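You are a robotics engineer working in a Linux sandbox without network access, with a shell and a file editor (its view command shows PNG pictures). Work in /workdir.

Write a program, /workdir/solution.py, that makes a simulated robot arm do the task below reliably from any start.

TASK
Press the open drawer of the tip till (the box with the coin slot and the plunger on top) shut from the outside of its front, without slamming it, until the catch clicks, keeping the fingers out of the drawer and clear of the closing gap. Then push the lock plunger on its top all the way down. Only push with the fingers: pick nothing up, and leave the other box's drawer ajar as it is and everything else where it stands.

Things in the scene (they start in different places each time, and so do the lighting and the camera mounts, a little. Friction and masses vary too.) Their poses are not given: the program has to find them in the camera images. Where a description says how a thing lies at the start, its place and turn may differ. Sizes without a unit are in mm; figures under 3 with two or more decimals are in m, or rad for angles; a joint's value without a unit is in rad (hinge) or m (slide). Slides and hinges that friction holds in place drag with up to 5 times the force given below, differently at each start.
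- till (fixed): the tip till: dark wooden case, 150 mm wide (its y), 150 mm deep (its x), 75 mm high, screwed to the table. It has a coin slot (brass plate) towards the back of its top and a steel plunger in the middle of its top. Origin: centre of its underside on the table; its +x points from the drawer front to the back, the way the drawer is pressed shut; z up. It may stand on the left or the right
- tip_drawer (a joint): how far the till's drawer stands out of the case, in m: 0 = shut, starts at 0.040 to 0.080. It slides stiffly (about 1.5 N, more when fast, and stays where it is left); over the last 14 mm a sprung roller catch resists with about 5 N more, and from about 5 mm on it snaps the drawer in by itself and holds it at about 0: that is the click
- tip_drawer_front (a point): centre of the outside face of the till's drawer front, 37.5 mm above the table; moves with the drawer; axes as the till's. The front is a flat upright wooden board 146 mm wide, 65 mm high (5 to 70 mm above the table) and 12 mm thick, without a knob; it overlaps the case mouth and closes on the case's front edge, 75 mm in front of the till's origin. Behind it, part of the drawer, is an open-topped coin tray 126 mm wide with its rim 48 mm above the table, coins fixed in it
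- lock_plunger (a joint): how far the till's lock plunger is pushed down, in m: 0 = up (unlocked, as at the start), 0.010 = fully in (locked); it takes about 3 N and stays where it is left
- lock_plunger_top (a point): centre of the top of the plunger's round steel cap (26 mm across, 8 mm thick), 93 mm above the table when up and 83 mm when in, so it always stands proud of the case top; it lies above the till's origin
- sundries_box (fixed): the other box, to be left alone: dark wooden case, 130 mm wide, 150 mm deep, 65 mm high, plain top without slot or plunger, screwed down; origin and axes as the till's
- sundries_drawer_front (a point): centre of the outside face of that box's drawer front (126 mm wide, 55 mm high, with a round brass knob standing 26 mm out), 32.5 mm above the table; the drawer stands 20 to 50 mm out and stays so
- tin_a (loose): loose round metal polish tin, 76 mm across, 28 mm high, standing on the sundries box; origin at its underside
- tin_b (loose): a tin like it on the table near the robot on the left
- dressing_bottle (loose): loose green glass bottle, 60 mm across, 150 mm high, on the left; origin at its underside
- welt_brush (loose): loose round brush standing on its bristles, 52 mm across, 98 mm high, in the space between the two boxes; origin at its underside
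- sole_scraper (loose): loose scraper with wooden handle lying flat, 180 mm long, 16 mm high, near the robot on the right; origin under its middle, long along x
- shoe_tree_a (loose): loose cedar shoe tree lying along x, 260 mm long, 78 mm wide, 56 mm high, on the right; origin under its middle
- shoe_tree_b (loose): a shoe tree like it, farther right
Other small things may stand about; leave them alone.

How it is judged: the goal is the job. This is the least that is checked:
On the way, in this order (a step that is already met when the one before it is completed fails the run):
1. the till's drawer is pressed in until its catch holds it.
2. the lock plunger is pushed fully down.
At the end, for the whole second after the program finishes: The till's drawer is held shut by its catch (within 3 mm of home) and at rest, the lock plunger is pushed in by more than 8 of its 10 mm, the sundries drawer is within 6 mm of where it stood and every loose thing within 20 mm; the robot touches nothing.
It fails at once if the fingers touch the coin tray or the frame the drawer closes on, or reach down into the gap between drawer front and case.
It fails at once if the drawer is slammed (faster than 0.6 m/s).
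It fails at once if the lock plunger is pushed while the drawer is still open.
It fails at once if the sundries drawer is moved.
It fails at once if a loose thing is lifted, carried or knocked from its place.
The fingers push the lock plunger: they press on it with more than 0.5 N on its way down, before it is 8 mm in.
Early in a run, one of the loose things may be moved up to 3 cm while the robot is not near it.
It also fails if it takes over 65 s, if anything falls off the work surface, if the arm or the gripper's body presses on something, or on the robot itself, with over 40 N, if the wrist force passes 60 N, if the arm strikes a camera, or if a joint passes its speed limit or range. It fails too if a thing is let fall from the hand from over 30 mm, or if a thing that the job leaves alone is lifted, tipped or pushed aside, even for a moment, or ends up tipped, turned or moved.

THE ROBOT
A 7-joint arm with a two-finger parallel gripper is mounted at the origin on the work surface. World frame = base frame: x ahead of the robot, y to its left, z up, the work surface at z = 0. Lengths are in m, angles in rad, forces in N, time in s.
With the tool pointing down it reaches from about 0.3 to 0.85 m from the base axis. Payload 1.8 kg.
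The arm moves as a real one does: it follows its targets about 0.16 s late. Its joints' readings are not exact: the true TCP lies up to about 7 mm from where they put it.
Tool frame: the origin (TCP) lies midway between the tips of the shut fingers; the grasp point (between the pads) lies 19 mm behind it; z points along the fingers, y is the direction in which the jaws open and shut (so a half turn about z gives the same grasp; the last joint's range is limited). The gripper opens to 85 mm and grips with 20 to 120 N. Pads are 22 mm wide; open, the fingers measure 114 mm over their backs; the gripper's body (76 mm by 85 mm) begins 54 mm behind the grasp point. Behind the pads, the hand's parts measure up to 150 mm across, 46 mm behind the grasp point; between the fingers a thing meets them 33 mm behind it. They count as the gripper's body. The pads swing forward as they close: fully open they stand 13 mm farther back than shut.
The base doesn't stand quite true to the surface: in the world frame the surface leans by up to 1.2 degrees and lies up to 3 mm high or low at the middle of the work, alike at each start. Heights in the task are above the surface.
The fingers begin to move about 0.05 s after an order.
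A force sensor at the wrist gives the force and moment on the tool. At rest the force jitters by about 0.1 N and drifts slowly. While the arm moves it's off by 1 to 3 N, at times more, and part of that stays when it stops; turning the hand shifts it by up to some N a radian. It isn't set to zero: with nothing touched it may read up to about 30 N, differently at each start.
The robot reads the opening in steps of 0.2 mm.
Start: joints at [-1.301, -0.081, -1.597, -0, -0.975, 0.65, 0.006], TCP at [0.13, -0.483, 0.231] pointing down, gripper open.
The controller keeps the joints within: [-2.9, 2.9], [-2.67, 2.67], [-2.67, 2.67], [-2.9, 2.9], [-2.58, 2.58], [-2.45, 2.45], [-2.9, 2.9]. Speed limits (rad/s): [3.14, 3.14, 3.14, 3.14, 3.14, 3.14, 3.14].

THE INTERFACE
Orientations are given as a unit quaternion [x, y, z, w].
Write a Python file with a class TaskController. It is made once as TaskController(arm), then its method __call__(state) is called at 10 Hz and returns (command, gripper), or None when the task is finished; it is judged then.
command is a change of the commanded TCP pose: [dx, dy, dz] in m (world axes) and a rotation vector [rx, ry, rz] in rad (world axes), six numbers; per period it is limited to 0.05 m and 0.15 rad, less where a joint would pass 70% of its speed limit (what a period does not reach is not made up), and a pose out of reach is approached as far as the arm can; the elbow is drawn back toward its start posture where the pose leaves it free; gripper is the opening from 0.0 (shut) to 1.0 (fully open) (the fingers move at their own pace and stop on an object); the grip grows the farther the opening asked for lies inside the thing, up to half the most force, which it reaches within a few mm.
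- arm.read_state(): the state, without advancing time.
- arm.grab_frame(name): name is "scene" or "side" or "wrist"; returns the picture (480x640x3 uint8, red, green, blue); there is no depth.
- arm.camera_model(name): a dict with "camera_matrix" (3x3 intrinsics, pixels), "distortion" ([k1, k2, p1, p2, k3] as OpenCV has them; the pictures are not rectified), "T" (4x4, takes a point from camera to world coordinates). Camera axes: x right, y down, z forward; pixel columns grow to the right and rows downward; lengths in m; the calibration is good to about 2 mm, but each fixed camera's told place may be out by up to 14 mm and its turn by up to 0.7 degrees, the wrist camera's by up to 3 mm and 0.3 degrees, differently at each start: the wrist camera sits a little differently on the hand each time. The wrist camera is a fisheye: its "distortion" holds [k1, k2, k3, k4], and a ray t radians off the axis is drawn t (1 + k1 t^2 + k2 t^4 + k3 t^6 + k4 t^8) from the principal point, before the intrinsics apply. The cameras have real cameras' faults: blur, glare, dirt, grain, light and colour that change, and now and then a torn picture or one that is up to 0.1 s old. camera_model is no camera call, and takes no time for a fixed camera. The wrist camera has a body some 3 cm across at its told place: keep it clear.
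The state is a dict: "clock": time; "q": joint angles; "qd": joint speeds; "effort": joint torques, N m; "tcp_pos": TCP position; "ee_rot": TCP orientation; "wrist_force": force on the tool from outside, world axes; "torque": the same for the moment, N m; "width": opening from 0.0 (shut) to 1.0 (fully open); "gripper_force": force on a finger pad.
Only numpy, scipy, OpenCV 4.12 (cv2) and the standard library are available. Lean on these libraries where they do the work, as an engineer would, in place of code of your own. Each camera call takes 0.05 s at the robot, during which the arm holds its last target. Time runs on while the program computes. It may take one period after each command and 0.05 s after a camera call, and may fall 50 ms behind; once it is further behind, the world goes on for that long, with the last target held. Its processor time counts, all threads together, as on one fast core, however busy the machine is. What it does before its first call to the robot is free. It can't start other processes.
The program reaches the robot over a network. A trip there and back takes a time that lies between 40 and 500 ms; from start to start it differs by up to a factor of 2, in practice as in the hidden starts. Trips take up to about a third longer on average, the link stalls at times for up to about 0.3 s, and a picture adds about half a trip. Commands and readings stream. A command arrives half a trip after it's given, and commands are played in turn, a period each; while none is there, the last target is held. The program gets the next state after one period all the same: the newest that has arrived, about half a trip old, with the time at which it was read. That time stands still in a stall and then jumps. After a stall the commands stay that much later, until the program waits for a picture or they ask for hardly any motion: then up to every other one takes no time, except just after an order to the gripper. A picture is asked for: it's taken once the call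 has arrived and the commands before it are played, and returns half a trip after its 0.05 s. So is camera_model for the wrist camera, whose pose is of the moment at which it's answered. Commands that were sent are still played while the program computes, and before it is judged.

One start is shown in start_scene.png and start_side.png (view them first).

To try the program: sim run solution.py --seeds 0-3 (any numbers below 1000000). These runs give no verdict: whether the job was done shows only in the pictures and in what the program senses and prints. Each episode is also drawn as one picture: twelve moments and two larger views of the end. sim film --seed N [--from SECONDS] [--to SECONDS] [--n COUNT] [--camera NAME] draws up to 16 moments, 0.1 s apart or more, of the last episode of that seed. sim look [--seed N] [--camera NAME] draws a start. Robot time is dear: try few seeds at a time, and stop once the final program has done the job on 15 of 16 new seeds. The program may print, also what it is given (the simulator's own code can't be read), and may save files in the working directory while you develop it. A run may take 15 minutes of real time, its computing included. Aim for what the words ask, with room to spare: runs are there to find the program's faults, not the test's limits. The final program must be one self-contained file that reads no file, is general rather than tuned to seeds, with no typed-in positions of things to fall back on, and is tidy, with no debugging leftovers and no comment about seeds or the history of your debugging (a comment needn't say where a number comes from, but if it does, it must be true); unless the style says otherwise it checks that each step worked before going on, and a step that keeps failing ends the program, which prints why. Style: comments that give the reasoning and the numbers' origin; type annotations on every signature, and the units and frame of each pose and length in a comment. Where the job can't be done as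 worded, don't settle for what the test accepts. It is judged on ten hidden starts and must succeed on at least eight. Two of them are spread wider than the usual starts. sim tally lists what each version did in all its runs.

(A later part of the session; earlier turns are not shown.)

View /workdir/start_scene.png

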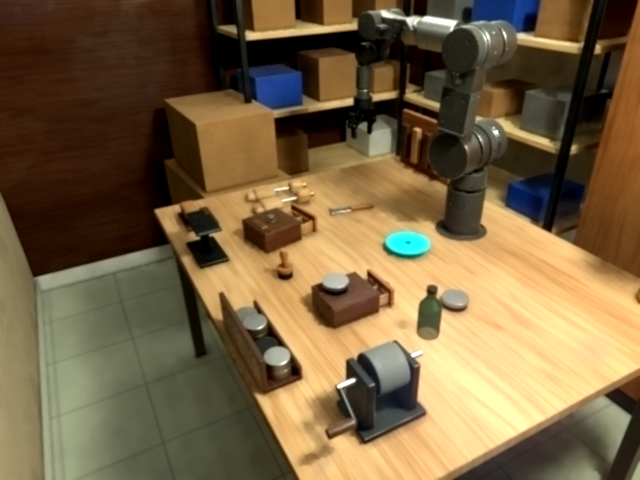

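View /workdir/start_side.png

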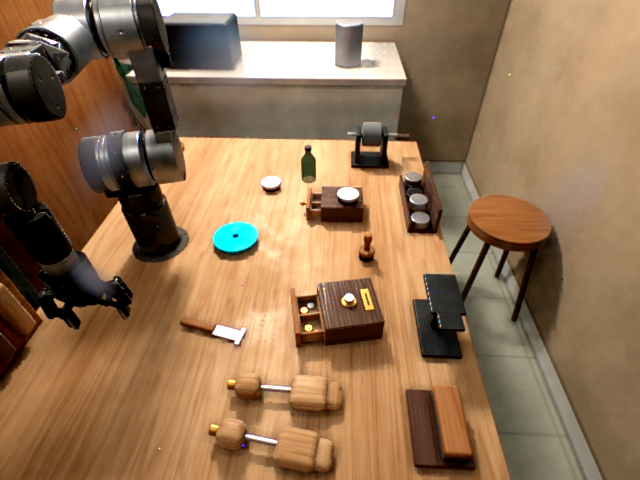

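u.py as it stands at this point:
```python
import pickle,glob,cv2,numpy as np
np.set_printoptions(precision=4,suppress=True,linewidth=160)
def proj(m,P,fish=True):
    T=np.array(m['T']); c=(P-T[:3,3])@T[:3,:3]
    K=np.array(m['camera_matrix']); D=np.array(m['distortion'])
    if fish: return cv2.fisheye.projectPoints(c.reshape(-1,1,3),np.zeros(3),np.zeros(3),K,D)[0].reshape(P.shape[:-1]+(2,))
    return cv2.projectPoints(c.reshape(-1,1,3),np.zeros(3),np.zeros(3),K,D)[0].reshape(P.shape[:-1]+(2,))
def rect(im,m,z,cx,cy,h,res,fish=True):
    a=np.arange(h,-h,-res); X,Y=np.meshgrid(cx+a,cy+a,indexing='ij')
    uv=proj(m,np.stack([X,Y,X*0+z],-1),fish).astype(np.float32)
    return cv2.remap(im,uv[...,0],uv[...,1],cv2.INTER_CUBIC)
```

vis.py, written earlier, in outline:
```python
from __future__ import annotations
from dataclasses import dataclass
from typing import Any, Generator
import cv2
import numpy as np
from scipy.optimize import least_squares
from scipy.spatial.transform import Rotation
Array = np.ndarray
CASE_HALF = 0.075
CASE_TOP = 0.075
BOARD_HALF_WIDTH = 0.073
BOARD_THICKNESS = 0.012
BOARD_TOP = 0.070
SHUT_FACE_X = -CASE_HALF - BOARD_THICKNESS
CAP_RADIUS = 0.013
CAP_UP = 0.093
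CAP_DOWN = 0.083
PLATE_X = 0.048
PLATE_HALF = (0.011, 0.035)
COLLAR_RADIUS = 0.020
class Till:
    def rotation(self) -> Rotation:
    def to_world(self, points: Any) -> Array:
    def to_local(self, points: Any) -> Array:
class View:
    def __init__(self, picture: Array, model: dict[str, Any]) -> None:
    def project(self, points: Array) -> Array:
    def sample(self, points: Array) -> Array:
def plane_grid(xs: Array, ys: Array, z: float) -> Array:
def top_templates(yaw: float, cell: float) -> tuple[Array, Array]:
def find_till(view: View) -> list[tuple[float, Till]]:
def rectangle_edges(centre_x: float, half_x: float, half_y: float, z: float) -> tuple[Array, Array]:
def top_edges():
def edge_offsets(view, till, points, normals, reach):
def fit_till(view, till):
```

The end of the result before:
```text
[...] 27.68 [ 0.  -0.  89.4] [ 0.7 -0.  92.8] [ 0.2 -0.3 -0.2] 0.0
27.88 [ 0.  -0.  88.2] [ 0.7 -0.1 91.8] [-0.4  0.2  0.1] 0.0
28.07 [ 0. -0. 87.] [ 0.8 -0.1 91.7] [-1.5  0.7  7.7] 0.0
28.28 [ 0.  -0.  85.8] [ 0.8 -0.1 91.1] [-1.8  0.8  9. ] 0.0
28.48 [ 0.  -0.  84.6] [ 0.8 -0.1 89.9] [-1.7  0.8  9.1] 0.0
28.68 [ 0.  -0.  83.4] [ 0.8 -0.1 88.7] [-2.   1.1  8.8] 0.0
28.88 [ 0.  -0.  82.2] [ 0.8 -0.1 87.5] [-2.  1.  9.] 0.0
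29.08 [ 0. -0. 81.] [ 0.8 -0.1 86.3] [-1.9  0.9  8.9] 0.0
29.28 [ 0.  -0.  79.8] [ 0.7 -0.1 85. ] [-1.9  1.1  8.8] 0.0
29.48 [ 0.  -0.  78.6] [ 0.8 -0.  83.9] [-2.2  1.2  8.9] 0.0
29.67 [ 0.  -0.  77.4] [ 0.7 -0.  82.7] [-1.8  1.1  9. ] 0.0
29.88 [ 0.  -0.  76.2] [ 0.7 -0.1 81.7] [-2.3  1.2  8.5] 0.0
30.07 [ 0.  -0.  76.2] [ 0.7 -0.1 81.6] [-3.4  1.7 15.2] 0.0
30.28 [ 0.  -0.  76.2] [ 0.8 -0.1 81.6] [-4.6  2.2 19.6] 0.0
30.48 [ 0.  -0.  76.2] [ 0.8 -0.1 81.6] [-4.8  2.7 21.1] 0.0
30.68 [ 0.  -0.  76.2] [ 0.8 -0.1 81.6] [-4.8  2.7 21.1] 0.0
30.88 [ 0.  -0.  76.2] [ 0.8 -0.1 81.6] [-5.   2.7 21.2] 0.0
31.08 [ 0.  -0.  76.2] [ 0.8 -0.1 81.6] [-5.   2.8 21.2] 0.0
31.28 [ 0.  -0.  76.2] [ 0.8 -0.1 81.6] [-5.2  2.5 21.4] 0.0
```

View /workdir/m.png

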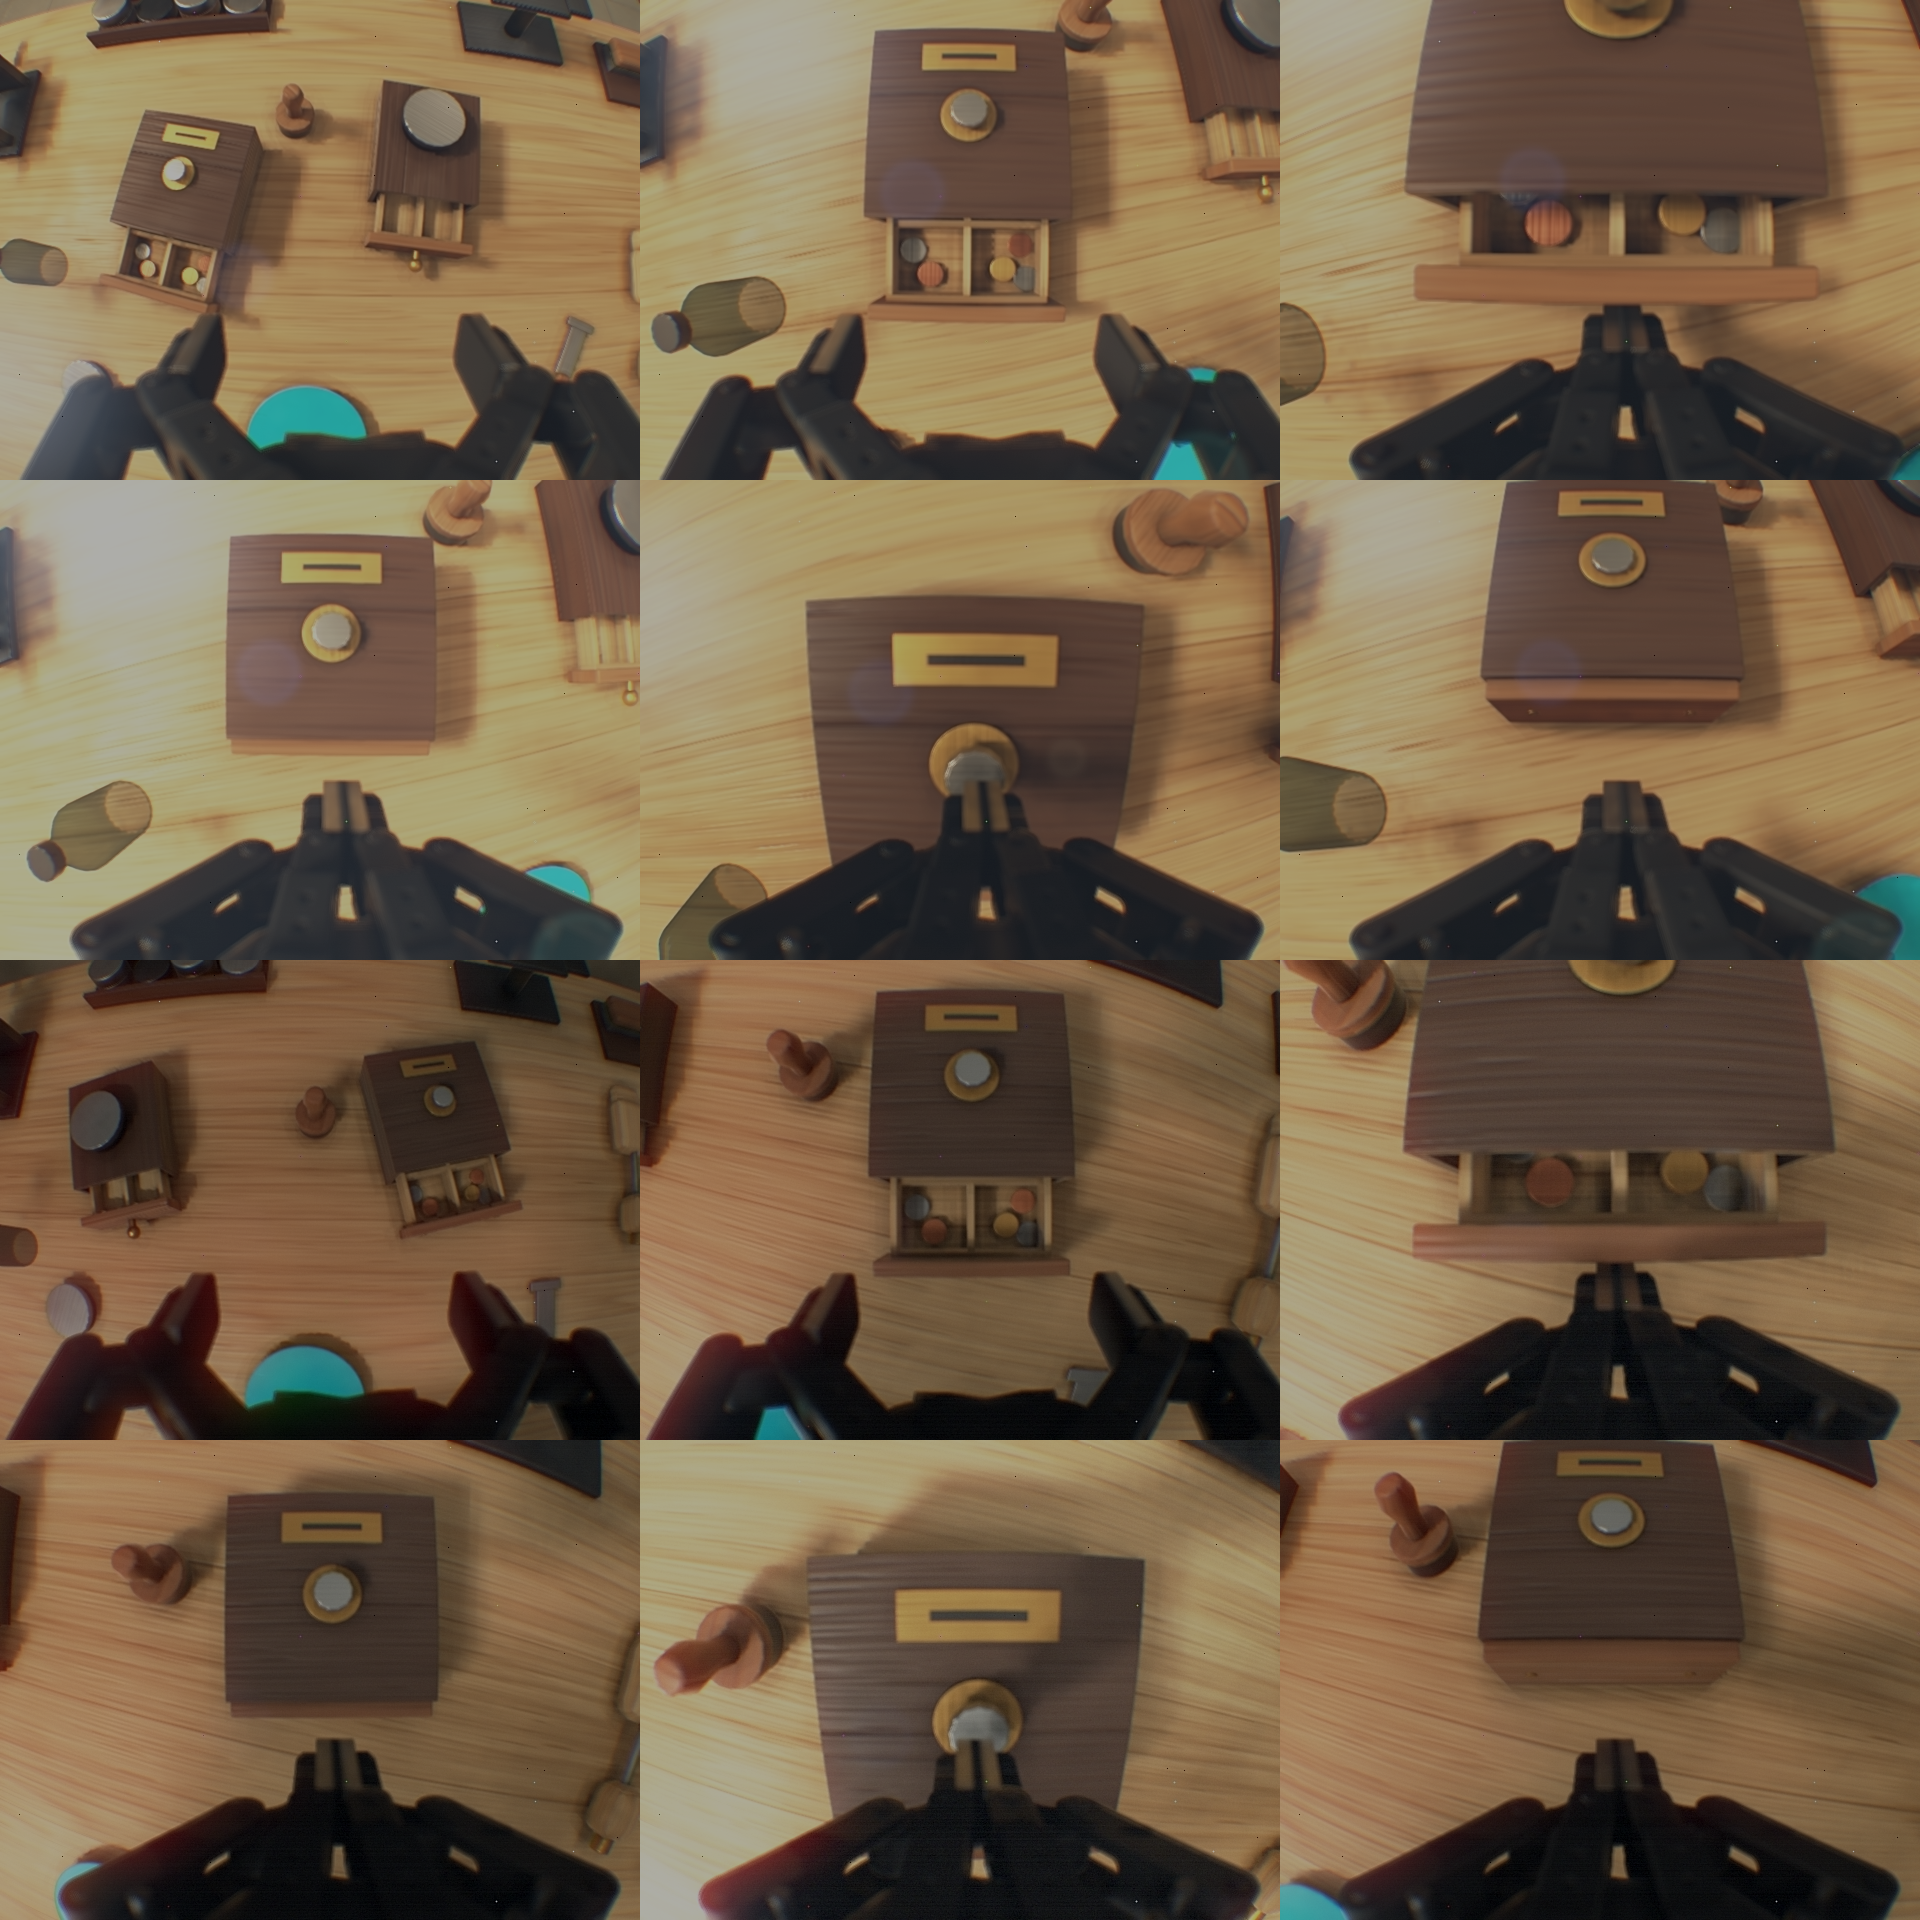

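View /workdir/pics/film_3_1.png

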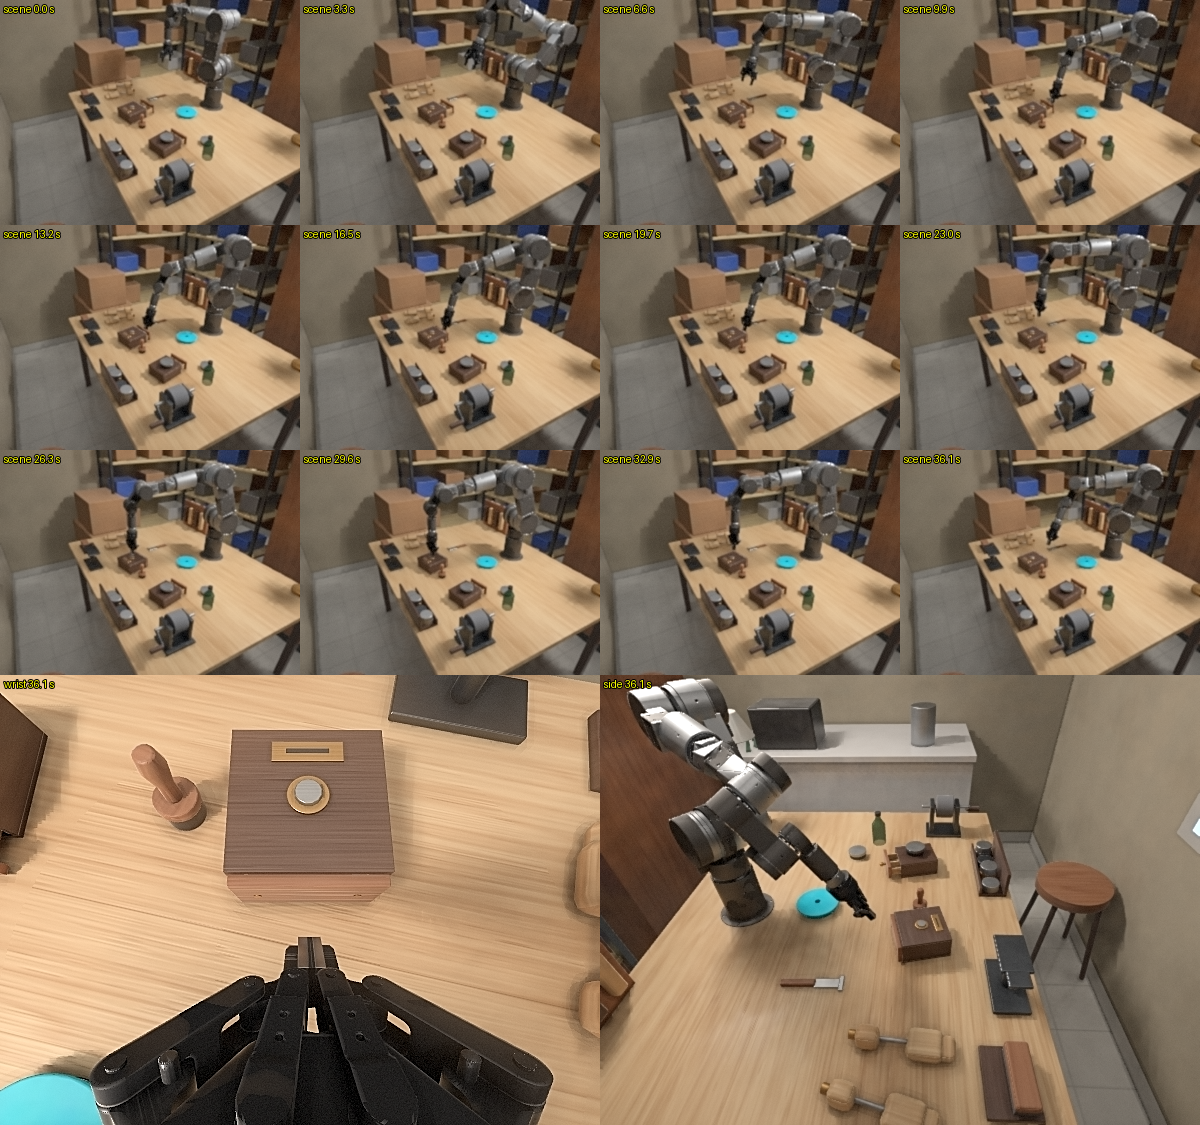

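```bash
cd /workdir; for s in $(seq 10 39); do sim look --seed $s --camera scene; done > looks.txt; python3 -c "
import cv2,numpy as np
F=[l.split()[-1] for l in open('looks.txt')]
I=[cv2.resize(cv2.imread(f)[170:370,220:500],None,fx=1.3,fy=1.3,interpolation=cv2.INTER_CUBIC) for f in F]
for k,i in enumerate(I): cv2.putText(i,str(10+k),(5,25),0,0.8,(255,255,255),2)
cv2.imwrite('m.png',np.vstack([np.hstack(I[k:k+5]) for k in range(0,30,5)]))"
```

View /workdir/m.png

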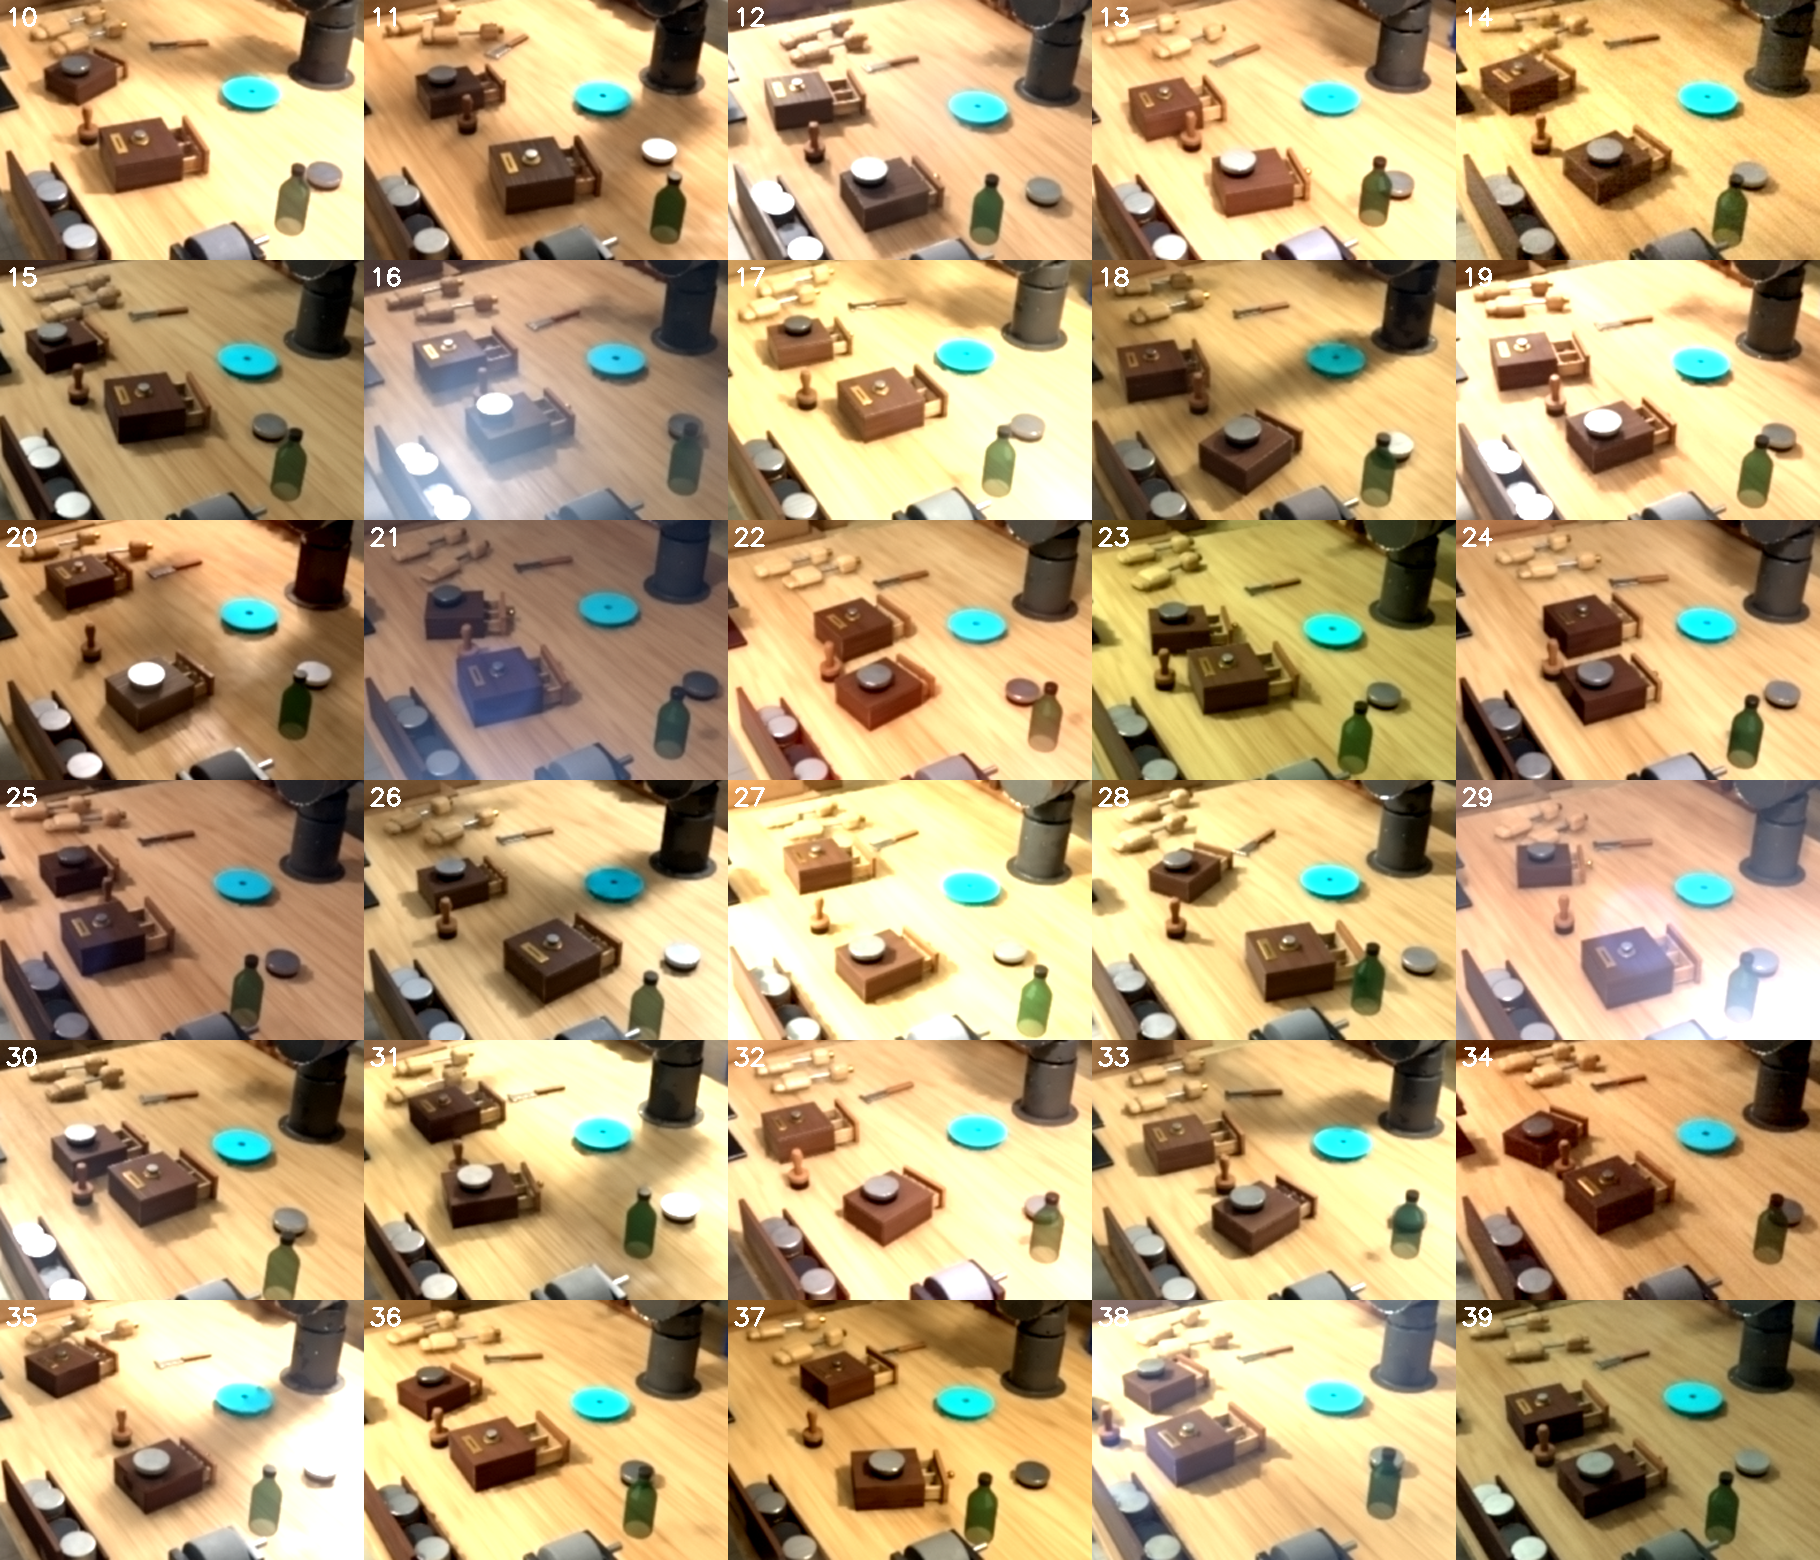

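```bash
cd /workdir; cat > t3.py <<'E'
from u import *
from vis import *
import vis
for f in sorted(glob.glob('data/q_*')):
    rec,log=pickle.load(open(f,'rb'))
    T=Till(*rec[-1][2])
    for tag,im,m,_ in rec[:-1]:
        if tag not in('shut','above','close'): continue
        v=View(im,m); t,q=fit_till(v,T); P,N=top_edges(); o,fo=edge_offsets(v,t,P,N,0.003)
        s=''
        for name,sel in (('case',P[:,2]==0.075),('plate',P[:,2]==0.076)):
            for n in ([1,0,0],[-1,0,0],[0,1,0],[0,-1,0]):
                k=sel&(N@n>0.9)&fo; s+=f' {name}{n[:2]} {np.median(o[k])*1e3:.1f}'
        print(tag,t.origin,round(q,2),s,np.median(o[-24:])*1e3)
        if tag=='shut':
            xs=np.arange(-0.11,-0.07,0.001); c=np.log(v.sample(t.to_world(plane_grid(xs,np.arange(-.065,.066,.002),0.07)))+8)
            print(np.c_[xs*1e3,np.median(c[...,1]-c[...,0],1),np.median(c[...,1],1)][::2].T.round(2))
E
python3 t3.py
```

```text
close [0.5734 0.1692 0.0004] 0.74  case[1, 0] -0.1 case[-1, 0] 0.5 case[0, 1] -0.6 case[0, -1] -0.1 plate[1, 0] 0.7 plate[-1, 0] -1.1 plate[0, 1] 0.0 plate[0, -1] -0.2 -0.15697991052002594
shut [ 0.5748  0.1688 -0.002 ] 0.93  case[1, 0] -0.4 case[-1, 0] -0.0 case[0, 1] 0.0 case[0, -1] 0.2 plate[1, 0] -0.0 plate[-1, 0] -0.9 plate[0, 1] 0.1 plate[0, -1] -1.1 -0.18624076159904193
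[[-110.   -108.   -106.   -104.   -102.   -100.    -98.    -96.    -94.    -92.    -90.    -88.    -86.    -84.    -82.    -80.    -78.    -76.    -74.
   -72.  ]
 [  -0.07   -0.08   -0.08   -0.08   -0.08   -0.08   -0.09   -0.09   -0.1    -0.11   -0.11   -0.14   -0.27   -0.28   -0.29   -0.31   -0.33   -0.32   -0.3
    -0.28]
 [   5.12    5.12    5.12    5.12    5.12    5.11    5.11    5.1     5.09    5.09    5.08    5.06    4.86    4.87    4.86    4.81    4.76    4.67    4.53
     4.53]]
above [ 0.5747  0.1707 -0.0011] 0.73  case[1, 0] 0.1 case[-1, 0] 0.2 case[0, 1] -0.2 case[0, -1] 0.0 plate[1, 0] -0.1 plate[-1, 0] 0.0 plate[0, 1] 0.5 plate[0, -1] -0.7 0.21880934486398018
close [ 0.6147 -0.139  -0.0052] 0.95  case[1, 0] -0.6 case[-1, 0] -0.1 case[0, 1] 0.2 case[0, -1] 0.3 plate[1, 0] 0.1 plate[-1, 0] -0.1 plate[0, 1] 0.1 plate[0, -1] 0.1 0.16832637629704117
shut [ 0.6155 -0.139  -0.0025] 0.94  case[1, 0] -0.2 case[-1, 0] 0.1 case[0, 1] 0.0 case[0, -1] 0.1 plate[1, 0] 0.1 plate[-1, 0] -0.1 plate[0, 1] 0.2 plate[0, -1] 0.1 0.027233160835744667
[[-110.   -108.   -106.   -104.   -102.   -100.    -98.    -96.    -94.    -92.    -90.    -88.    -86.    -84.    -82.    -80.    -78.    -76.    -74.
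   -72.  ]
 [  -0.22   -0.22   -0.23   -0.23   -0.23   -0.23   -0.23   -0.23   -0.23   -0.23   -0.23   -0.24   -0.3    -0.35   -0.34   -0.34   -0.34   -0.3    -0.25
    -0.22]
 [   4.59    4.6     4.59    4.6     4.59    4.62    4.59    4.59    4.58    4.58    4.57    4.56    4.34    4.24    4.23    4.19    4.14    4.08    3.99
     3.98]]
above [ 0.6168 -0.1383 -0.0016] 0.74  case[1, 0] 0.4 case[-1, 0] 0.1 case[0, 1] -0.1 case[0, -1] -0.0 plate[1, 0] -0.1 plate[-1, 0] 0.1 plate[0, 1] 0.2 plate[0, -1] -0.0 0.0822371548565527
```

```bash
cd /workdir; cat > solution.py <<'E'
"""Press the tip till's drawer shut, then push its lock plunger down.

The till is found with the wrist camera alone: it is the best calibrated camera, and it shares
most of the arm's position error with the fingers. Sight brings the fingers to within a few mm;
the last mm of each push go by the wrist force, up to the part's end stop.

Units are m, rad, N and s. Frames:
  world: the robot's base frame, z up.
  till:  origin at the centre of the case's underside, +x the way the drawer shuts, z up.
"""
from __future__ import annotations

from dataclasses import dataclass
from typing import Any, Generator

import cv2
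import numpy as np
from numpy.typing import ArrayLike
from scipy.optimize import least_squares
from scipy.spatial.transform import Rotation

Array = np.ndarray
# A routine yields one command per period: [dx, dy, dz (m), rx, ry, rz (rad)], world axes.
Routine = Generator[Array, None, Any]

PERIOD = 0.1  # s
UP = np.array([0.0, 0.0, 1.0])  # world and till frame alike

# The till as the task describes it (m, till frame).
CASE_HALF = 0.075
CASE_TOP = 0.075
BOARD_TOP = 0.070  # upper edge of the drawer's front board
SHUT_FACE_X = -CASE_HALF - 0.012  # outside face of the 12 mm board when shut
MAX_OPENING = 0.080
CATCH_LENGTH = 0.014
SHUT_TOLERANCE = 0.003
CAP_UP = 0.093
CAP_DOWN = 0.083

# The brass fittings on its top, measured in rectified wrist pictures (m, till frame).
PLATE_X = 0.048
PLATE_HALF_X = 0.011
PLATE_HALF_Y = 0.035
COLLAR_RADIUS = 0.020

# TCP positions to search from (m, world). The first shows the table ahead of the robot from
# side to side; the others show its halves from other angles, in case of glare.
SURVEY_POSITIONS = ((0.43, 0.0, 0.40), (0.45, 0.18, 0.34), (0.45, -0.18, 0.34))
SURVEY_TILT = 0.4  # rad; the camera looks 0.3 rad back from the fingers, so this is nearly plumb
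# TCP positions for close looks (m, till frame), 60 mm above the tallest loose thing, the bottle.
# From both, the camera is above the case and sees the top's side and back edges as outlines.
OPEN_LOOK = (-0.115, 0.0, 0.21)
SHUT_LOOK = (-0.075, 0.0, 0.21)
SHUT_LOOK_TILT = 0.2  # rad; keeps the shut fingers from hiding the drawer front
MIN_SUPPORT = 0.6  # share of the till's edges that a picture must confirm

# Leaning the fingers forward makes their tips the only part near the drawer, and keeps the
# rest of the hand back from the board's upper edge and the gap behind it.
PUSH_TILT = 0.3  # rad
# TCP height for the push (m, till frame): the contact is some 20 mm below the board's upper
# edge, while the fingers pass over a 28 mm tin that may lie in front of the drawer.
PUSH_HEIGHT = 0.047
# The push is this far off the board's middle (m), towards the middle of the table, since the
# bottle and the shoe trees stand on the outer flanks. The board reaches 73 mm to each side.
PUSH_OFFSET = 0.025
TIP_LEAD = 0.007  # m; TCP to drawer face in contact, from force traces at the end stop
LANDING_GAP = 0.020  # m; fingers to the face of a fully open drawer, on the way down
CLEAR_HEIGHT = 0.13  # m, till frame; TCP height that clears the raised plunger by 37 mm

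# The arm yields about 1 mm for 4.5 N (force traces) and answers some 0.4 s late, so at this
# speed (m/s) the force overshoots by about 10 N at an end stop.
CREEP_SPEED = 0.006
SLIDE_SPEED = 0.03  # m/s; a twentieth of the speed that counts as a slam
# While creeping, the command stays within this distance (m) of the last reading. That bounds
# the force to about 40 N however late the readings are.
MAX_LEAD = 0.009
ABORT_FORCE = 40.0  # N; well above the catch (about 20 N in force traces), below the 60 N limit
# An end stop counts within this distance (m) of where sight puts it. It is half the plunger's
# stroke, so neither the raised cap nor the onset of the catch can be taken for the stop.
STOP_ZONE = 0.005
STOP_RISE = 6.0  # N; twice the 3 N by which the sensor may be off in motion
DRAWER_STOP_FORCE = 14.0  # N; the drawer drags with up to 7.5 N, the catch adds 5 N
PLUNGER_STOP_FORCE = 20.0  # N; the plunger drags with up to 15 N
ATTEMPTS = 2  # per push; keeps a run with repeats inside the 65 s allowed


class StepFailed(Exception):
    """A step could not be done; the message says why."""


@dataclass
class Till:
    """The till frame: origin (m, world) and yaw about the vertical (rad, world)."""

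    origin: Array
    yaw: float

    @property
    def axes(self) -> Array:
        """Columns: the till's x, y and z directions in the world frame."""
        return Rotation.from_rotvec(self.yaw * UP).as_matrix()

    def to_world(self, points: ArrayLike) -> Array:
        """Points (m) from the till frame to the world frame."""
        return np.asarray(points, float) @ self.axes.T + self.origin

    def to_local(self, points: ArrayLike) -> Array:
        """Points (m) from the world frame to the till frame."""
        return (np.asarray(points, float) - self.origin) @ self.axes


class View:
    """A wrist picture with the fisheye model it was taken with."""

    def __init__(self, picture: Array, model: dict[str, Any]) -> None:
        self.picture = cv2.medianBlur(picture, 3).astype(np.float32)  # removes stuck pixels
        self.matrix = np.asarray(model["camera_matrix"], float)
        self.distortion = np.asarray(model["distortion"], float)
        self.pose = np.asarray(model["T"], float)  # camera to world, m

    def project(self, points: Array) -> Array:
        """Pixel positions of points (m, world)."""
        local = (points.reshape(-1, 1, 3) - self.pose[:3, 3]) @ self.pose[:3, :3]
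        pixels, _ = cv2.fisheye.projectPoints(
            local, np.zeros(3), np.zeros(3), self.matrix, self.distortion)
        return pixels.reshape(points.shape[:-1] + (2,))

    def sample(self, grid: Array) -> Array:
        """Colours (red, green, blue) seen at a 2-D grid of points (m, world)."""
        pixels = self.project(grid).astype(np.float32)
        return cv2.remap(self.picture, pixels, None, cv2.INTER_LINEAR,
                         borderMode=cv2.BORDER_REPLICATE)


def plane_grid(xs: Array, ys: Array, z: float) -> Array:
    """A level grid of points (m, in the frame of the arguments); rows follow x."""
    x, y = np.meshgrid(xs, ys, indexing="ij")
    return np.dstack([x, y, np.full_like(x, z)])


def log_colour(colours: Array) -> Array:
    """Logarithmic colours, in which a change of light is an offset; the 8 damps dark grain."""
    return np.log(colours + 8.0)


def top_templates(yaw: float, cell: float) -> tuple[Array, Array]:
    """Bright-on-dark plans of the till's top at a yaw (rad, world), `cell` m to the pixel.

    The first is the dark square with a margin of table. The second holds only the fittings,
    which are what tells the till from the other box.
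    """
    half = round((CASE_HALF + 0.018) / cell)
    ticks = np.arange(-half, half + 1) * cell
    x, y, _ = np.moveaxis(Till(np.zeros(3), yaw).to_local(plane_grid(ticks, ticks, 0.0)), -1, 0)
    plate = (abs(x - PLATE_X) < PLATE_HALF_X) & (abs(y) < PLATE_HALF_Y)
    fittings = plate | (np.hypot(x, y) < COLLAR_RADIUS)
    table = np.maximum(abs(x), abs(y)) > CASE_HALF
    whole, inner = (cv2.GaussianBlur(mask.astype(np.float32), (0, 0), 1.0)
                    for mask in (fittings | table, fittings))
    rim = half - round((PLATE_X + PLATE_HALF_X) / cell) - 1  # crop just outside the plate
    return whole, inner[rim:-rim, rim:-rim]


def till_candidates(view: View) -> list[Till]:
    """The three places that look most like the till in a plan view at the height of its top."""
    cell = 0.003  # m
    xs = np.arange(0.28, 0.92, cell)  # m, world: the table within the arm's reach
    ys = np.arange(-0.55, 0.55, cell)
    yaws = np.radians(np.arange(-48, 49, 6))  # the drawer faces the robot, give or take
    # Green separates the red-brown case best from both the brass and the pale table.
    plan = log_colour(view.sample(plane_grid(xs, ys, CASE_TOP)))[..., 1]
    plan = cv2.GaussianBlur(plan, (0, 0), 0.8)
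    scores = np.zeros((len(yaws),) + plan.shape)
    for score, yaw in zip(scores, yaws):
        for template in top_templates(yaw, cell):
            padded = np.pad(plan, len(template) // 2, mode="edge")
            score += cv2.matchTemplate(padded, template, cv2.TM_CCOEFF_NORMED)
    candidates = []
    apart = round(CASE_HALF / cell)
    for _ in range(3):
        k, i, j = np.unravel_index(scores.argmax(), scores.shape)
        candidates.append(Till(np.array([xs[i], ys[j], 0.0]), float(yaws[k])))
        scores[:, max(i - apart, 0):i + apart, max(j - apart, 0):j + apart] = -np.inf
    return candidates


def rectangle_edges(centre: ArrayLike, half_x: float, half_y: float) -> tuple[Array, Array]:
    """Points every 5 mm round a level rectangle (m, till frame), and their outward normals."""
    points, normals = [], []
    for sign in (-1.0, 1.0):
        for y in np.arange(-half_y + 0.005, half_y - 0.004, 0.005):
            points.append([sign * half_x, y, 0.0])
            normals.append([sign, 0.0, 0.0])
        for x in np.arange(-half_x + 0.005, half_x - 0.004, 0.005):
            points.append([x, sign * half_y, 0.0])
            normals.append([0.0, sign, 0.0])
    return np.array(points) + centre, np.array(normals)


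def top_edges() -> tuple[Array, Array]:
    """Edge points of the till's top (m, till frame), with normals from dark to bright."""
    case, case_normals = rectangle_edges([0.0, 0.0, CASE_TOP], CASE_HALF, CASE_HALF)
    # The front edge is left out: it may border on the dark mouth as well as on the pale tray.
    keep = case_normals[:, 0] >= 0.0
    # The fittings are taken to stand 1 and 2 mm proud of the top.
    plate, plate_normals = rectangle_edges(
        [PLATE_X, 0.0, CASE_TOP + 0.001], PLATE_HALF_X, PLATE_HALF_Y)
    angles = np.linspace(0.0, 2.0 * np.pi, 24, endpoint=False)
    radial = np.column_stack([np.cos(angles), np.sin(angles), np.zeros_like(angles)])
    collar = radial * COLLAR_RADIUS + (CASE_TOP + 0.002) * UP
    return (np.vstack([case[keep], plate, collar]),
            np.vstack([case_normals[keep], -plate_normals, -radial]))


def find_edges(view: View, till: Till, points: Array, normals: Array,
               reach: float) -> tuple[Array, Array]:
    """Look along each normal, `reach` m either way, for the steepest rise in brightness.

    Returns the edge points found (m, till frame) and which of them are distinct edges.
    """
    step, margin = 0.0005, 4  # m; samples kept spare at each end for the smoothing
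    count = round(reach / step) + margin
    shifts = np.arange(-count, count + 1) * step
    lines = points[:, None] + normals[:, None] * shifts[:, None]
    along = np.cross(normals, UP)[:, None]
    colours = np.mean([view.sample(till.to_world(lines + along * side))
                       for side in (-0.0015, 0.0, 0.0015)], axis=0)
    # Blue is left out, since brass is as dark in it as the wood.
    light = cv2.GaussianBlur(colours[..., :2].mean(axis=-1), (7, 1), 1.2)
    slope = np.gradient(light, axis=1)
    rows, best = np.arange(len(points)), margin + slope[:, margin:-margin].argmax(axis=1)
    before, peak, after = (slope[rows, best + k] for k in (-1, 0, 1))
    distinct = (peak >= np.maximum(before, after)) & (peak > 0.015 * light[rows, best])
    vertex = 0.5 * (before - after) / np.minimum(before - 2.0 * peak + after, -1e-6)
    return points + normals * (shifts[best] + step * vertex)[:, None], distinct


def fit_till(view: View, till: Till) -> tuple[Till, float]:
    """Refine a pose on the edges of the top; also returns the share of edges that confirm it.

    The height is fitted too, from the apparent size, because the table leans in the world frame.
    """
    all_points, all_normals = top_edges()
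    for reach in (0.010, 0.005, 0.0025):  # m
        edges, distinct = find_edges(view, till, all_points, all_normals, reach)
        if distinct.mean() < MIN_SUPPORT / 2.0:
            return till, 0.0
        points, normals = all_points[distinct], all_normals[distinct]
        seen = view.project(till.to_world(edges[distinct]))
        along = (view.project(till.to_world(points + 0.001 * np.cross(normals, UP)))
                 - view.project(till.to_world(points)))
        across = along[:, ::-1] * [1.0, -1.0] / np.linalg.norm(along, axis=1, keepdims=True)

        def misfit(pose: Array) -> Array:
            """Pixels across each edge for a pose [x, y, z (m), yaw (rad)] in the world frame."""
            drawn = view.project(Till(pose[:3], pose[3]).to_world(points))
            # The last term is a weak pull to the table, which lies within 10 mm or so of z = 0.
            return np.append(((drawn - seen) * across).sum(axis=1), pose[2] / 0.01)

        # The outlier scale shrinks with the reach, from 2.5 to 0.6 pixels.
        fit = least_squares(misfit, np.append(till.origin, till.yaw), loss="cauchy",
                            f_scale=250.0 * reach, x_scale=[1.0, 1.0, 1.0, 10.0], max_nfev=25)
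        till = Till(fit.x[:3], float(fit.x[3]))
    confirmed = abs(fit.fun[:-1]) < 1.5  # pixels
    return till, float(confirmed.sum() / len(all_points))


def drawer_opening(view: View, till: Till) -> float:
    """How far a nearly shut drawer stands out (m), or infinity if its front is not near home.

    Seen from above the case, the board's outer edge is a step from the pale table to darker,
    redder wood. Redness counts most, because shadows hardly change it.
    """
    step, span = 0.0005, 6  # m; samples averaged on each side of the edge
    xs = np.arange(SHUT_FACE_X - 0.024, SHUT_FACE_X + 0.009, step)  # m, till frame
    ys = np.arange(-0.064, 0.065, 0.002)  # m, till frame: the board less its corners
    colours = log_colour(view.sample(till.to_world(plane_grid(xs, ys, BOARD_TOP))))
    woodness = colours[..., 0] - colours[..., 1] - 0.25 * colours[..., 1]
    # A tent-shaped difference peaks at the middle of a blurred step.
    rise = np.median(woodness[span:] - woodness[:-span], axis=1)
    rise = np.convolve(rise, np.ones(span + 1) / (span + 1), mode="same")
    # The outermost strong step is the one wanted: the gap behind the board makes one as well.
    first = int(np.argmax(rise > 0.5 * rise.max()))
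    best = first + int(rise[first:first + span].argmax())
    if rise[best] < 0.02:
        return float("inf")
    return float(SHUT_FACE_X - xs[best + span // 2])


def hand_orientation(yaw: float, tilt: float) -> Rotation:
    """Tool orientation (world): fingers down, tips leaning `tilt` rad towards the heading `yaw`.

    The jaws lie across the heading and the camera is on the leading side.
    """
    return Rotation.from_euler("ZYX", [yaw, -tilt, np.pi])


class TaskController:
    """Runs the job as one routine that yields a command each period."""

    def __init__(self, arm: Any) -> None:
        self.arm = arm
        self.state: dict[str, Any] = arm.read_state()
        self.gripper = 1.0  # open, the fingers hide less of the picture
        self.adopt_measured_pose()
        self.routine = self.run()

    def __call__(self, state: dict[str, Any]) -> tuple[Array, float] | None:
        self.state = state
        command = next(self.routine, None)
        if command is None:
            return None
        self.position = self.position + command[:3]
        self.orientation = Rotation.from_rotvec(command[3:]) * self.orientation
        return command, self.gripper

    def run(self) -> Routine:
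        """The whole job. A failing step ends it with the fingers drawn back."""
        try:
            till = yield from self.locate_till()
            till = yield from self.shut_drawer(till)
            yield from self.lock(till)
            print("Done: the drawer is shut and the plunger is down.")
        except StepFailed as failure:
            print(f"Stopped: {failure}.")

    def locate_till(self) -> Routine:
        """Find the till from above, then confirm and measure it from close by; returns it."""
        for position in SURVEY_POSITIONS:
            yield from self.move(position, hand_orientation(0.0, SURVEY_TILT))
            view = yield from self.look()
            till, support = max((fit_till(view, guess) for guess in till_candidates(view)),
                                key=lambda fit: fit[1])
            if support < MIN_SUPPORT / 2.0:  # far and oblique views confirm fewer edges
                continue
            yield from self.move(till.to_world(OPEN_LOOK), hand_orientation(till.yaw, PUSH_TILT))
            for _ in range(2):  # a picture may be torn
                measured, support = fit_till((yield from self.look()), till)
                if support >= MIN_SUPPORT:
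                    print(f"Till at {measured.origin.round(3)} m, yaw {measured.yaw:.2f} rad.")
                    return measured
        raise StepFailed("the till was not recognised from any viewpoint")

    def shut_drawer(self, till: Till) -> Routine:
        """Press the drawer home and see that it stays; returns the till as last measured."""
        self.gripper = 0.0
        for _ in range(ATTEMPTS):
            if (yield from self.push_drawer(till)):
                print("Felt the drawer's end stop.")
            yield from self.move(till.to_world(SHUT_LOOK),
                                 hand_orientation(till.yaw, SHUT_LOOK_TILT))
            for _ in range(2):  # a picture may be torn
                view = yield from self.look()
                measured, support = fit_till(view, till)
                if support < MIN_SUPPORT:
                    continue
                till = measured
                opening = drawer_opening(view, till)
                print(f"The drawer is seen to stand out {opening * 1000:.1f} mm.")
                if abs(opening) <= SHUT_TOLERANCE:
                    return till
        raise StepFailed("the drawer was not seen shut, so the plunger is left alone")

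    def push_drawer(self, till: Till) -> Routine:
        """One push on the outside of the drawer front; returns whether the end stop was felt."""
        hand = hand_orientation(till.yaw, PUSH_TILT)
        inward = till.axes[:, 0]
        side = -np.copysign(PUSH_OFFSET, till.origin[1])  # m, till frame
        # TCP positions (m, world). The landing lies before the front however far it stands out,
        # so no misreading of the opening can put the fingers into the tray.
        home = till.to_world([SHUT_FACE_X - TIP_LEAD, side, PUSH_HEIGHT])
        landing = home - (MAX_OPENING + LANDING_GAP) * inward
        before_catch = home - (CATCH_LENGTH + STOP_ZONE) * inward
        lift = (CLEAR_HEIGHT - PUSH_HEIGHT) * UP  # m, world

        yield from self.move(landing + lift, hand)
        yield from self.move(landing, hand, speed=0.12)
        yield from self.settle()
        rest_force = yield from self.rest_force()
        at_stop = False
        if (yield from self.slide(before_catch, rest_force)):
            at_stop = yield from self.creep_to_stop(home, inward, rest_force, DRAWER_STOP_FORCE)
        # Back off before rising, so that the tips do not rub up the board.
        yield from self.move(self.position - 0.025 * inward, hand, speed=0.08)
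        yield from self.move(self.position + lift, hand)
        return at_stop

    def lock(self, till: Till) -> Routine:
        """Push the plunger down with the shut fingertips until it bottoms at its locked height."""
        hand = hand_orientation(till.yaw, 0.0)
        # TCP positions (m, world); the hover leaves room for twice the error allowed in height.
        hover = till.to_world([0.0, 0.0, CAP_UP + 2.0 * STOP_ZONE])
        locked = till.to_world([0.0, 0.0, CAP_DOWN])
        clear = till.to_world([0.0, 0.0, CLEAR_HEIGHT])
        for _ in range(ATTEMPTS):
            yield from self.move(clear, hand)
            yield from self.move(hover, hand, speed=0.05)
            yield from self.settle()
            rest_force = yield from self.rest_force()
            at_stop = yield from self.creep_to_stop(locked, -UP, rest_force, PLUNGER_STOP_FORCE)
            height = till.to_local(self.state["tcp_pos"])[2]  # m, till frame
            print(f"The plunger push ended {height * 1000:.1f} mm above the table.")
            yield from self.move(clear, hand, speed=0.08)
            yield from self.settle()
            if at_stop:
                return
        raise StepFailed("the plunger's end stop was not felt at its locked height")

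    def move(self, position: ArrayLike, orientation: Rotation, speed: float = 0.25) -> Routine:
        """Ease the TCP along a line to a pose (m, world), at up to `speed` m/s and 0.8 rad/s."""
        shift = np.asarray(position) - self.position
        turn = (orientation * self.orientation.inv()).as_rotvec()
        # The easing curve peaks at 1.5 times its mean speed.
        duration = 1.5 * max(np.linalg.norm(shift) / speed, np.linalg.norm(turn) / 0.8)
        phase = np.linspace(0.0, 1.0, max(int(np.ceil(duration / PERIOD)), 3) + 1)
        for share in np.diff(phase**2 * (3.0 - 2.0 * phase)):
            yield share * np.concatenate([shift, turn])

    def settle(self) -> Routine:
        """Wait until the readings show the arm at rest where it was sent."""
        for waited in range(30):
            yield np.zeros(6)
            # m; the arm sags by 11 mm at the start, which is in the first estimate of the command
            near = np.linalg.norm(self.state["tcp_pos"] - self.position) < 0.02
            if waited >= 3 and near and np.abs(self.state["qd"]).max() < 0.02:
                return
        raise StepFailed(f"the arm did not come to rest at {self.position.round(3)} m")

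    def look(self) -> Routine:
        """Take a wrist picture with the arm at rest; returns it as a View."""
        yield from self.settle()
        view = View(self.arm.grab_frame("wrist"), self.arm.camera_model("wrist"))
        # All commands are played before a picture, so the arm now stands at its commanded pose.
        self.state = self.arm.read_state()
        self.adopt_measured_pose()
        return view

    def adopt_measured_pose(self) -> None:
        """Reset the running estimate of the commanded TCP pose (m, world), which is not told."""
        self.position = np.array(self.state["tcp_pos"], float)
        self.orientation = Rotation.from_quat(self.state["ee_rot"])

    def rest_force(self) -> Routine:
        """Return the force sensor's reading with nothing touched (N, world axes)."""
        readings = []
        for _ in range(3):
            yield np.zeros(6)
            readings.append(self.state["wrist_force"])
        return np.mean(readings, axis=0)

    def slide(self, goal: Array, rest_force: Array) -> Routine:
        """Push the free-running drawer on to a TCP goal (m, world); returns False if it jams."""
        shift = goal - self.position
        steps = int(np.ceil(np.linalg.norm(shift) / (SLIDE_SPEED * PERIOD)))
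        for _ in range(steps):
            if np.linalg.norm(self.state["wrist_force"] - rest_force) > ABORT_FORCE / 2.0:
                print("The drawer resists before its catch.")
                return False
            yield np.append(shift / steps, np.zeros(3))
        return True

    def creep_to_stop(self, stop: Array, direction: Array, rest_force: Array,
                      stop_force: float) -> Routine:
        """Creep along a direction (world) to an end stop expected at the TCP `stop` (m, world).

        Returns whether it was felt: near `stop`, the force passes `stop_force` (N) and is rising
        again from its lowest value there, which the falling force of the catch is not.
        """
        lowest = np.inf
        for _ in range(100):  # 10 s: twice what the longer of the two creeps needs
            force = self.state["wrist_force"] - rest_force
            resistance = -force @ direction
            beyond = (self.state["tcp_pos"] - stop) @ direction  # m
            if beyond > STOP_ZONE or np.linalg.norm(force) > ABORT_FORCE:
                break
            if beyond > -STOP_ZONE:
                lowest = min(lowest, resistance)
                if resistance > max(stop_force, lowest + STOP_RISE):
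                    return True
            lead = (self.position - self.state["tcp_pos"]) @ direction  # m
            step = np.clip(MAX_LEAD - lead, 0.0, CREEP_SPEED * PERIOD)
            yield np.append(step * direction, np.zeros(3))
        print(f"No end stop felt: {resistance:.0f} N at {beyond * 1000:+.1f} mm from its place.")
        return False
E
cat > devtail.py <<'E'

import pickle,time,os
_Base=TaskController; _View=View; REC=[]; LOG=[]; FITS=[]
class View(_View):
    def __init__(s,p,m): super().__init__(p,m); REC.append((p,m))
_fit=fit_till
def fit_till(v,t):
    r=_fit(v,t); FITS.append((len(REC)-1,r[0].origin,r[0].yaw,r[1])); return r
class TaskController(_Base):
    tag=''
    def creep_to_stop(s,stop,d,f0,sf):
        s.tag=(stop,d,f0); r=yield from super().creep_to_stop(stop,d,f0,sf); s.tag=''
        print('  stop at %.1f mm'%((s.state['tcp_pos']-stop)@d*1e3)); return r
    def __call__(s,st):
        r=super().__call__(st); LOG.append(dict(st,cmd=s.position,tag=s.tag))
        if r is None:
            print('  supports',[(f[0],round(f[3],2)) for f in FITS])
            pickle.dump((REC,LOG,FITS),open(f'/workdir/data/r_{time.time():.2f}_{os.getpid()}.pkl','wb'))
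        return r
E
cat > t4.py <<'E'
from u import *
from solution import *
for f in sorted(glob.glob('data/q_*')):
    rec,log=pickle.load(open(f,'rb'))
    T=Till(*rec[-1][2])
    for tag,im,m,_ in rec[:-1]:
        v=View(im,m)
        if tag=='over': print([(t.origin,round(q,2)) for t,q in (fit_till(v,c) for c in till_candidates(v))]); continue
        t,q=fit_till(v,T); print(tag,t,round(q,2),drawer_opening(v,t))
E
python3 t4.py
```

```text
[(array([ 0.5769,  0.1694, -0.0064]), 0.8), (array([ 0.6588, -0.1561, -0.087 ]), 0.67), (array([0.8368, 0.1869, 0.0079]), 0.0)]
close Till(origin=array([ 0.5749,  0.1688, -0.0014]), yaw=-0.21973792664958647) 0.97 -0.001500000000000029
near Till(origin=array([0.5709, 0.1714, 0.0065]), yaw=-0.14711437854124487) 0.15 0.0004999999999999727
shut Till(origin=array([ 0.5747,  0.1688, -0.0018]), yaw=-0.21971189073199388) 0.97 -2.7755575615628914e-17
above Till(origin=array([ 0.5747,  0.1707, -0.0011]), yaw=-0.21976218552096816) 0.88 inf
end Till(origin=array([ 0.5752,  0.1697, -0.0015]), yaw=-0.2176963311333567) 0.8 0.012999999999999984
[(array([ 0.6151, -0.1411, -0.0034]), 0.99), (array([ 0.855 , -0.2733, -0.0277]), 0.0), (array([0.841, 0.188, 0.   ]), 0.0)]
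close Till(origin=array([ 0.6143, -0.1391, -0.0045]), yaw=0.21118840444178297) 0.99 inf
near Till(origin=array([ 0.6161, -0.1377, -0.0031]), yaw=0.21364446277864535) 0.31 inf
shut Till(origin=array([ 0.6155, -0.1389, -0.0027]), yaw=0.21197002712008564) 1.0 -0.0005000000000000282
above Till(origin=array([ 0.6168, -0.1383, -0.0016]), yaw=0.211853131699601) 0.87 inf
end Till(origin=array([ 0.6148, -0.1373, -0.0056]), yaw=0.2096855887200262) 0.77 0.013499999999999984
```

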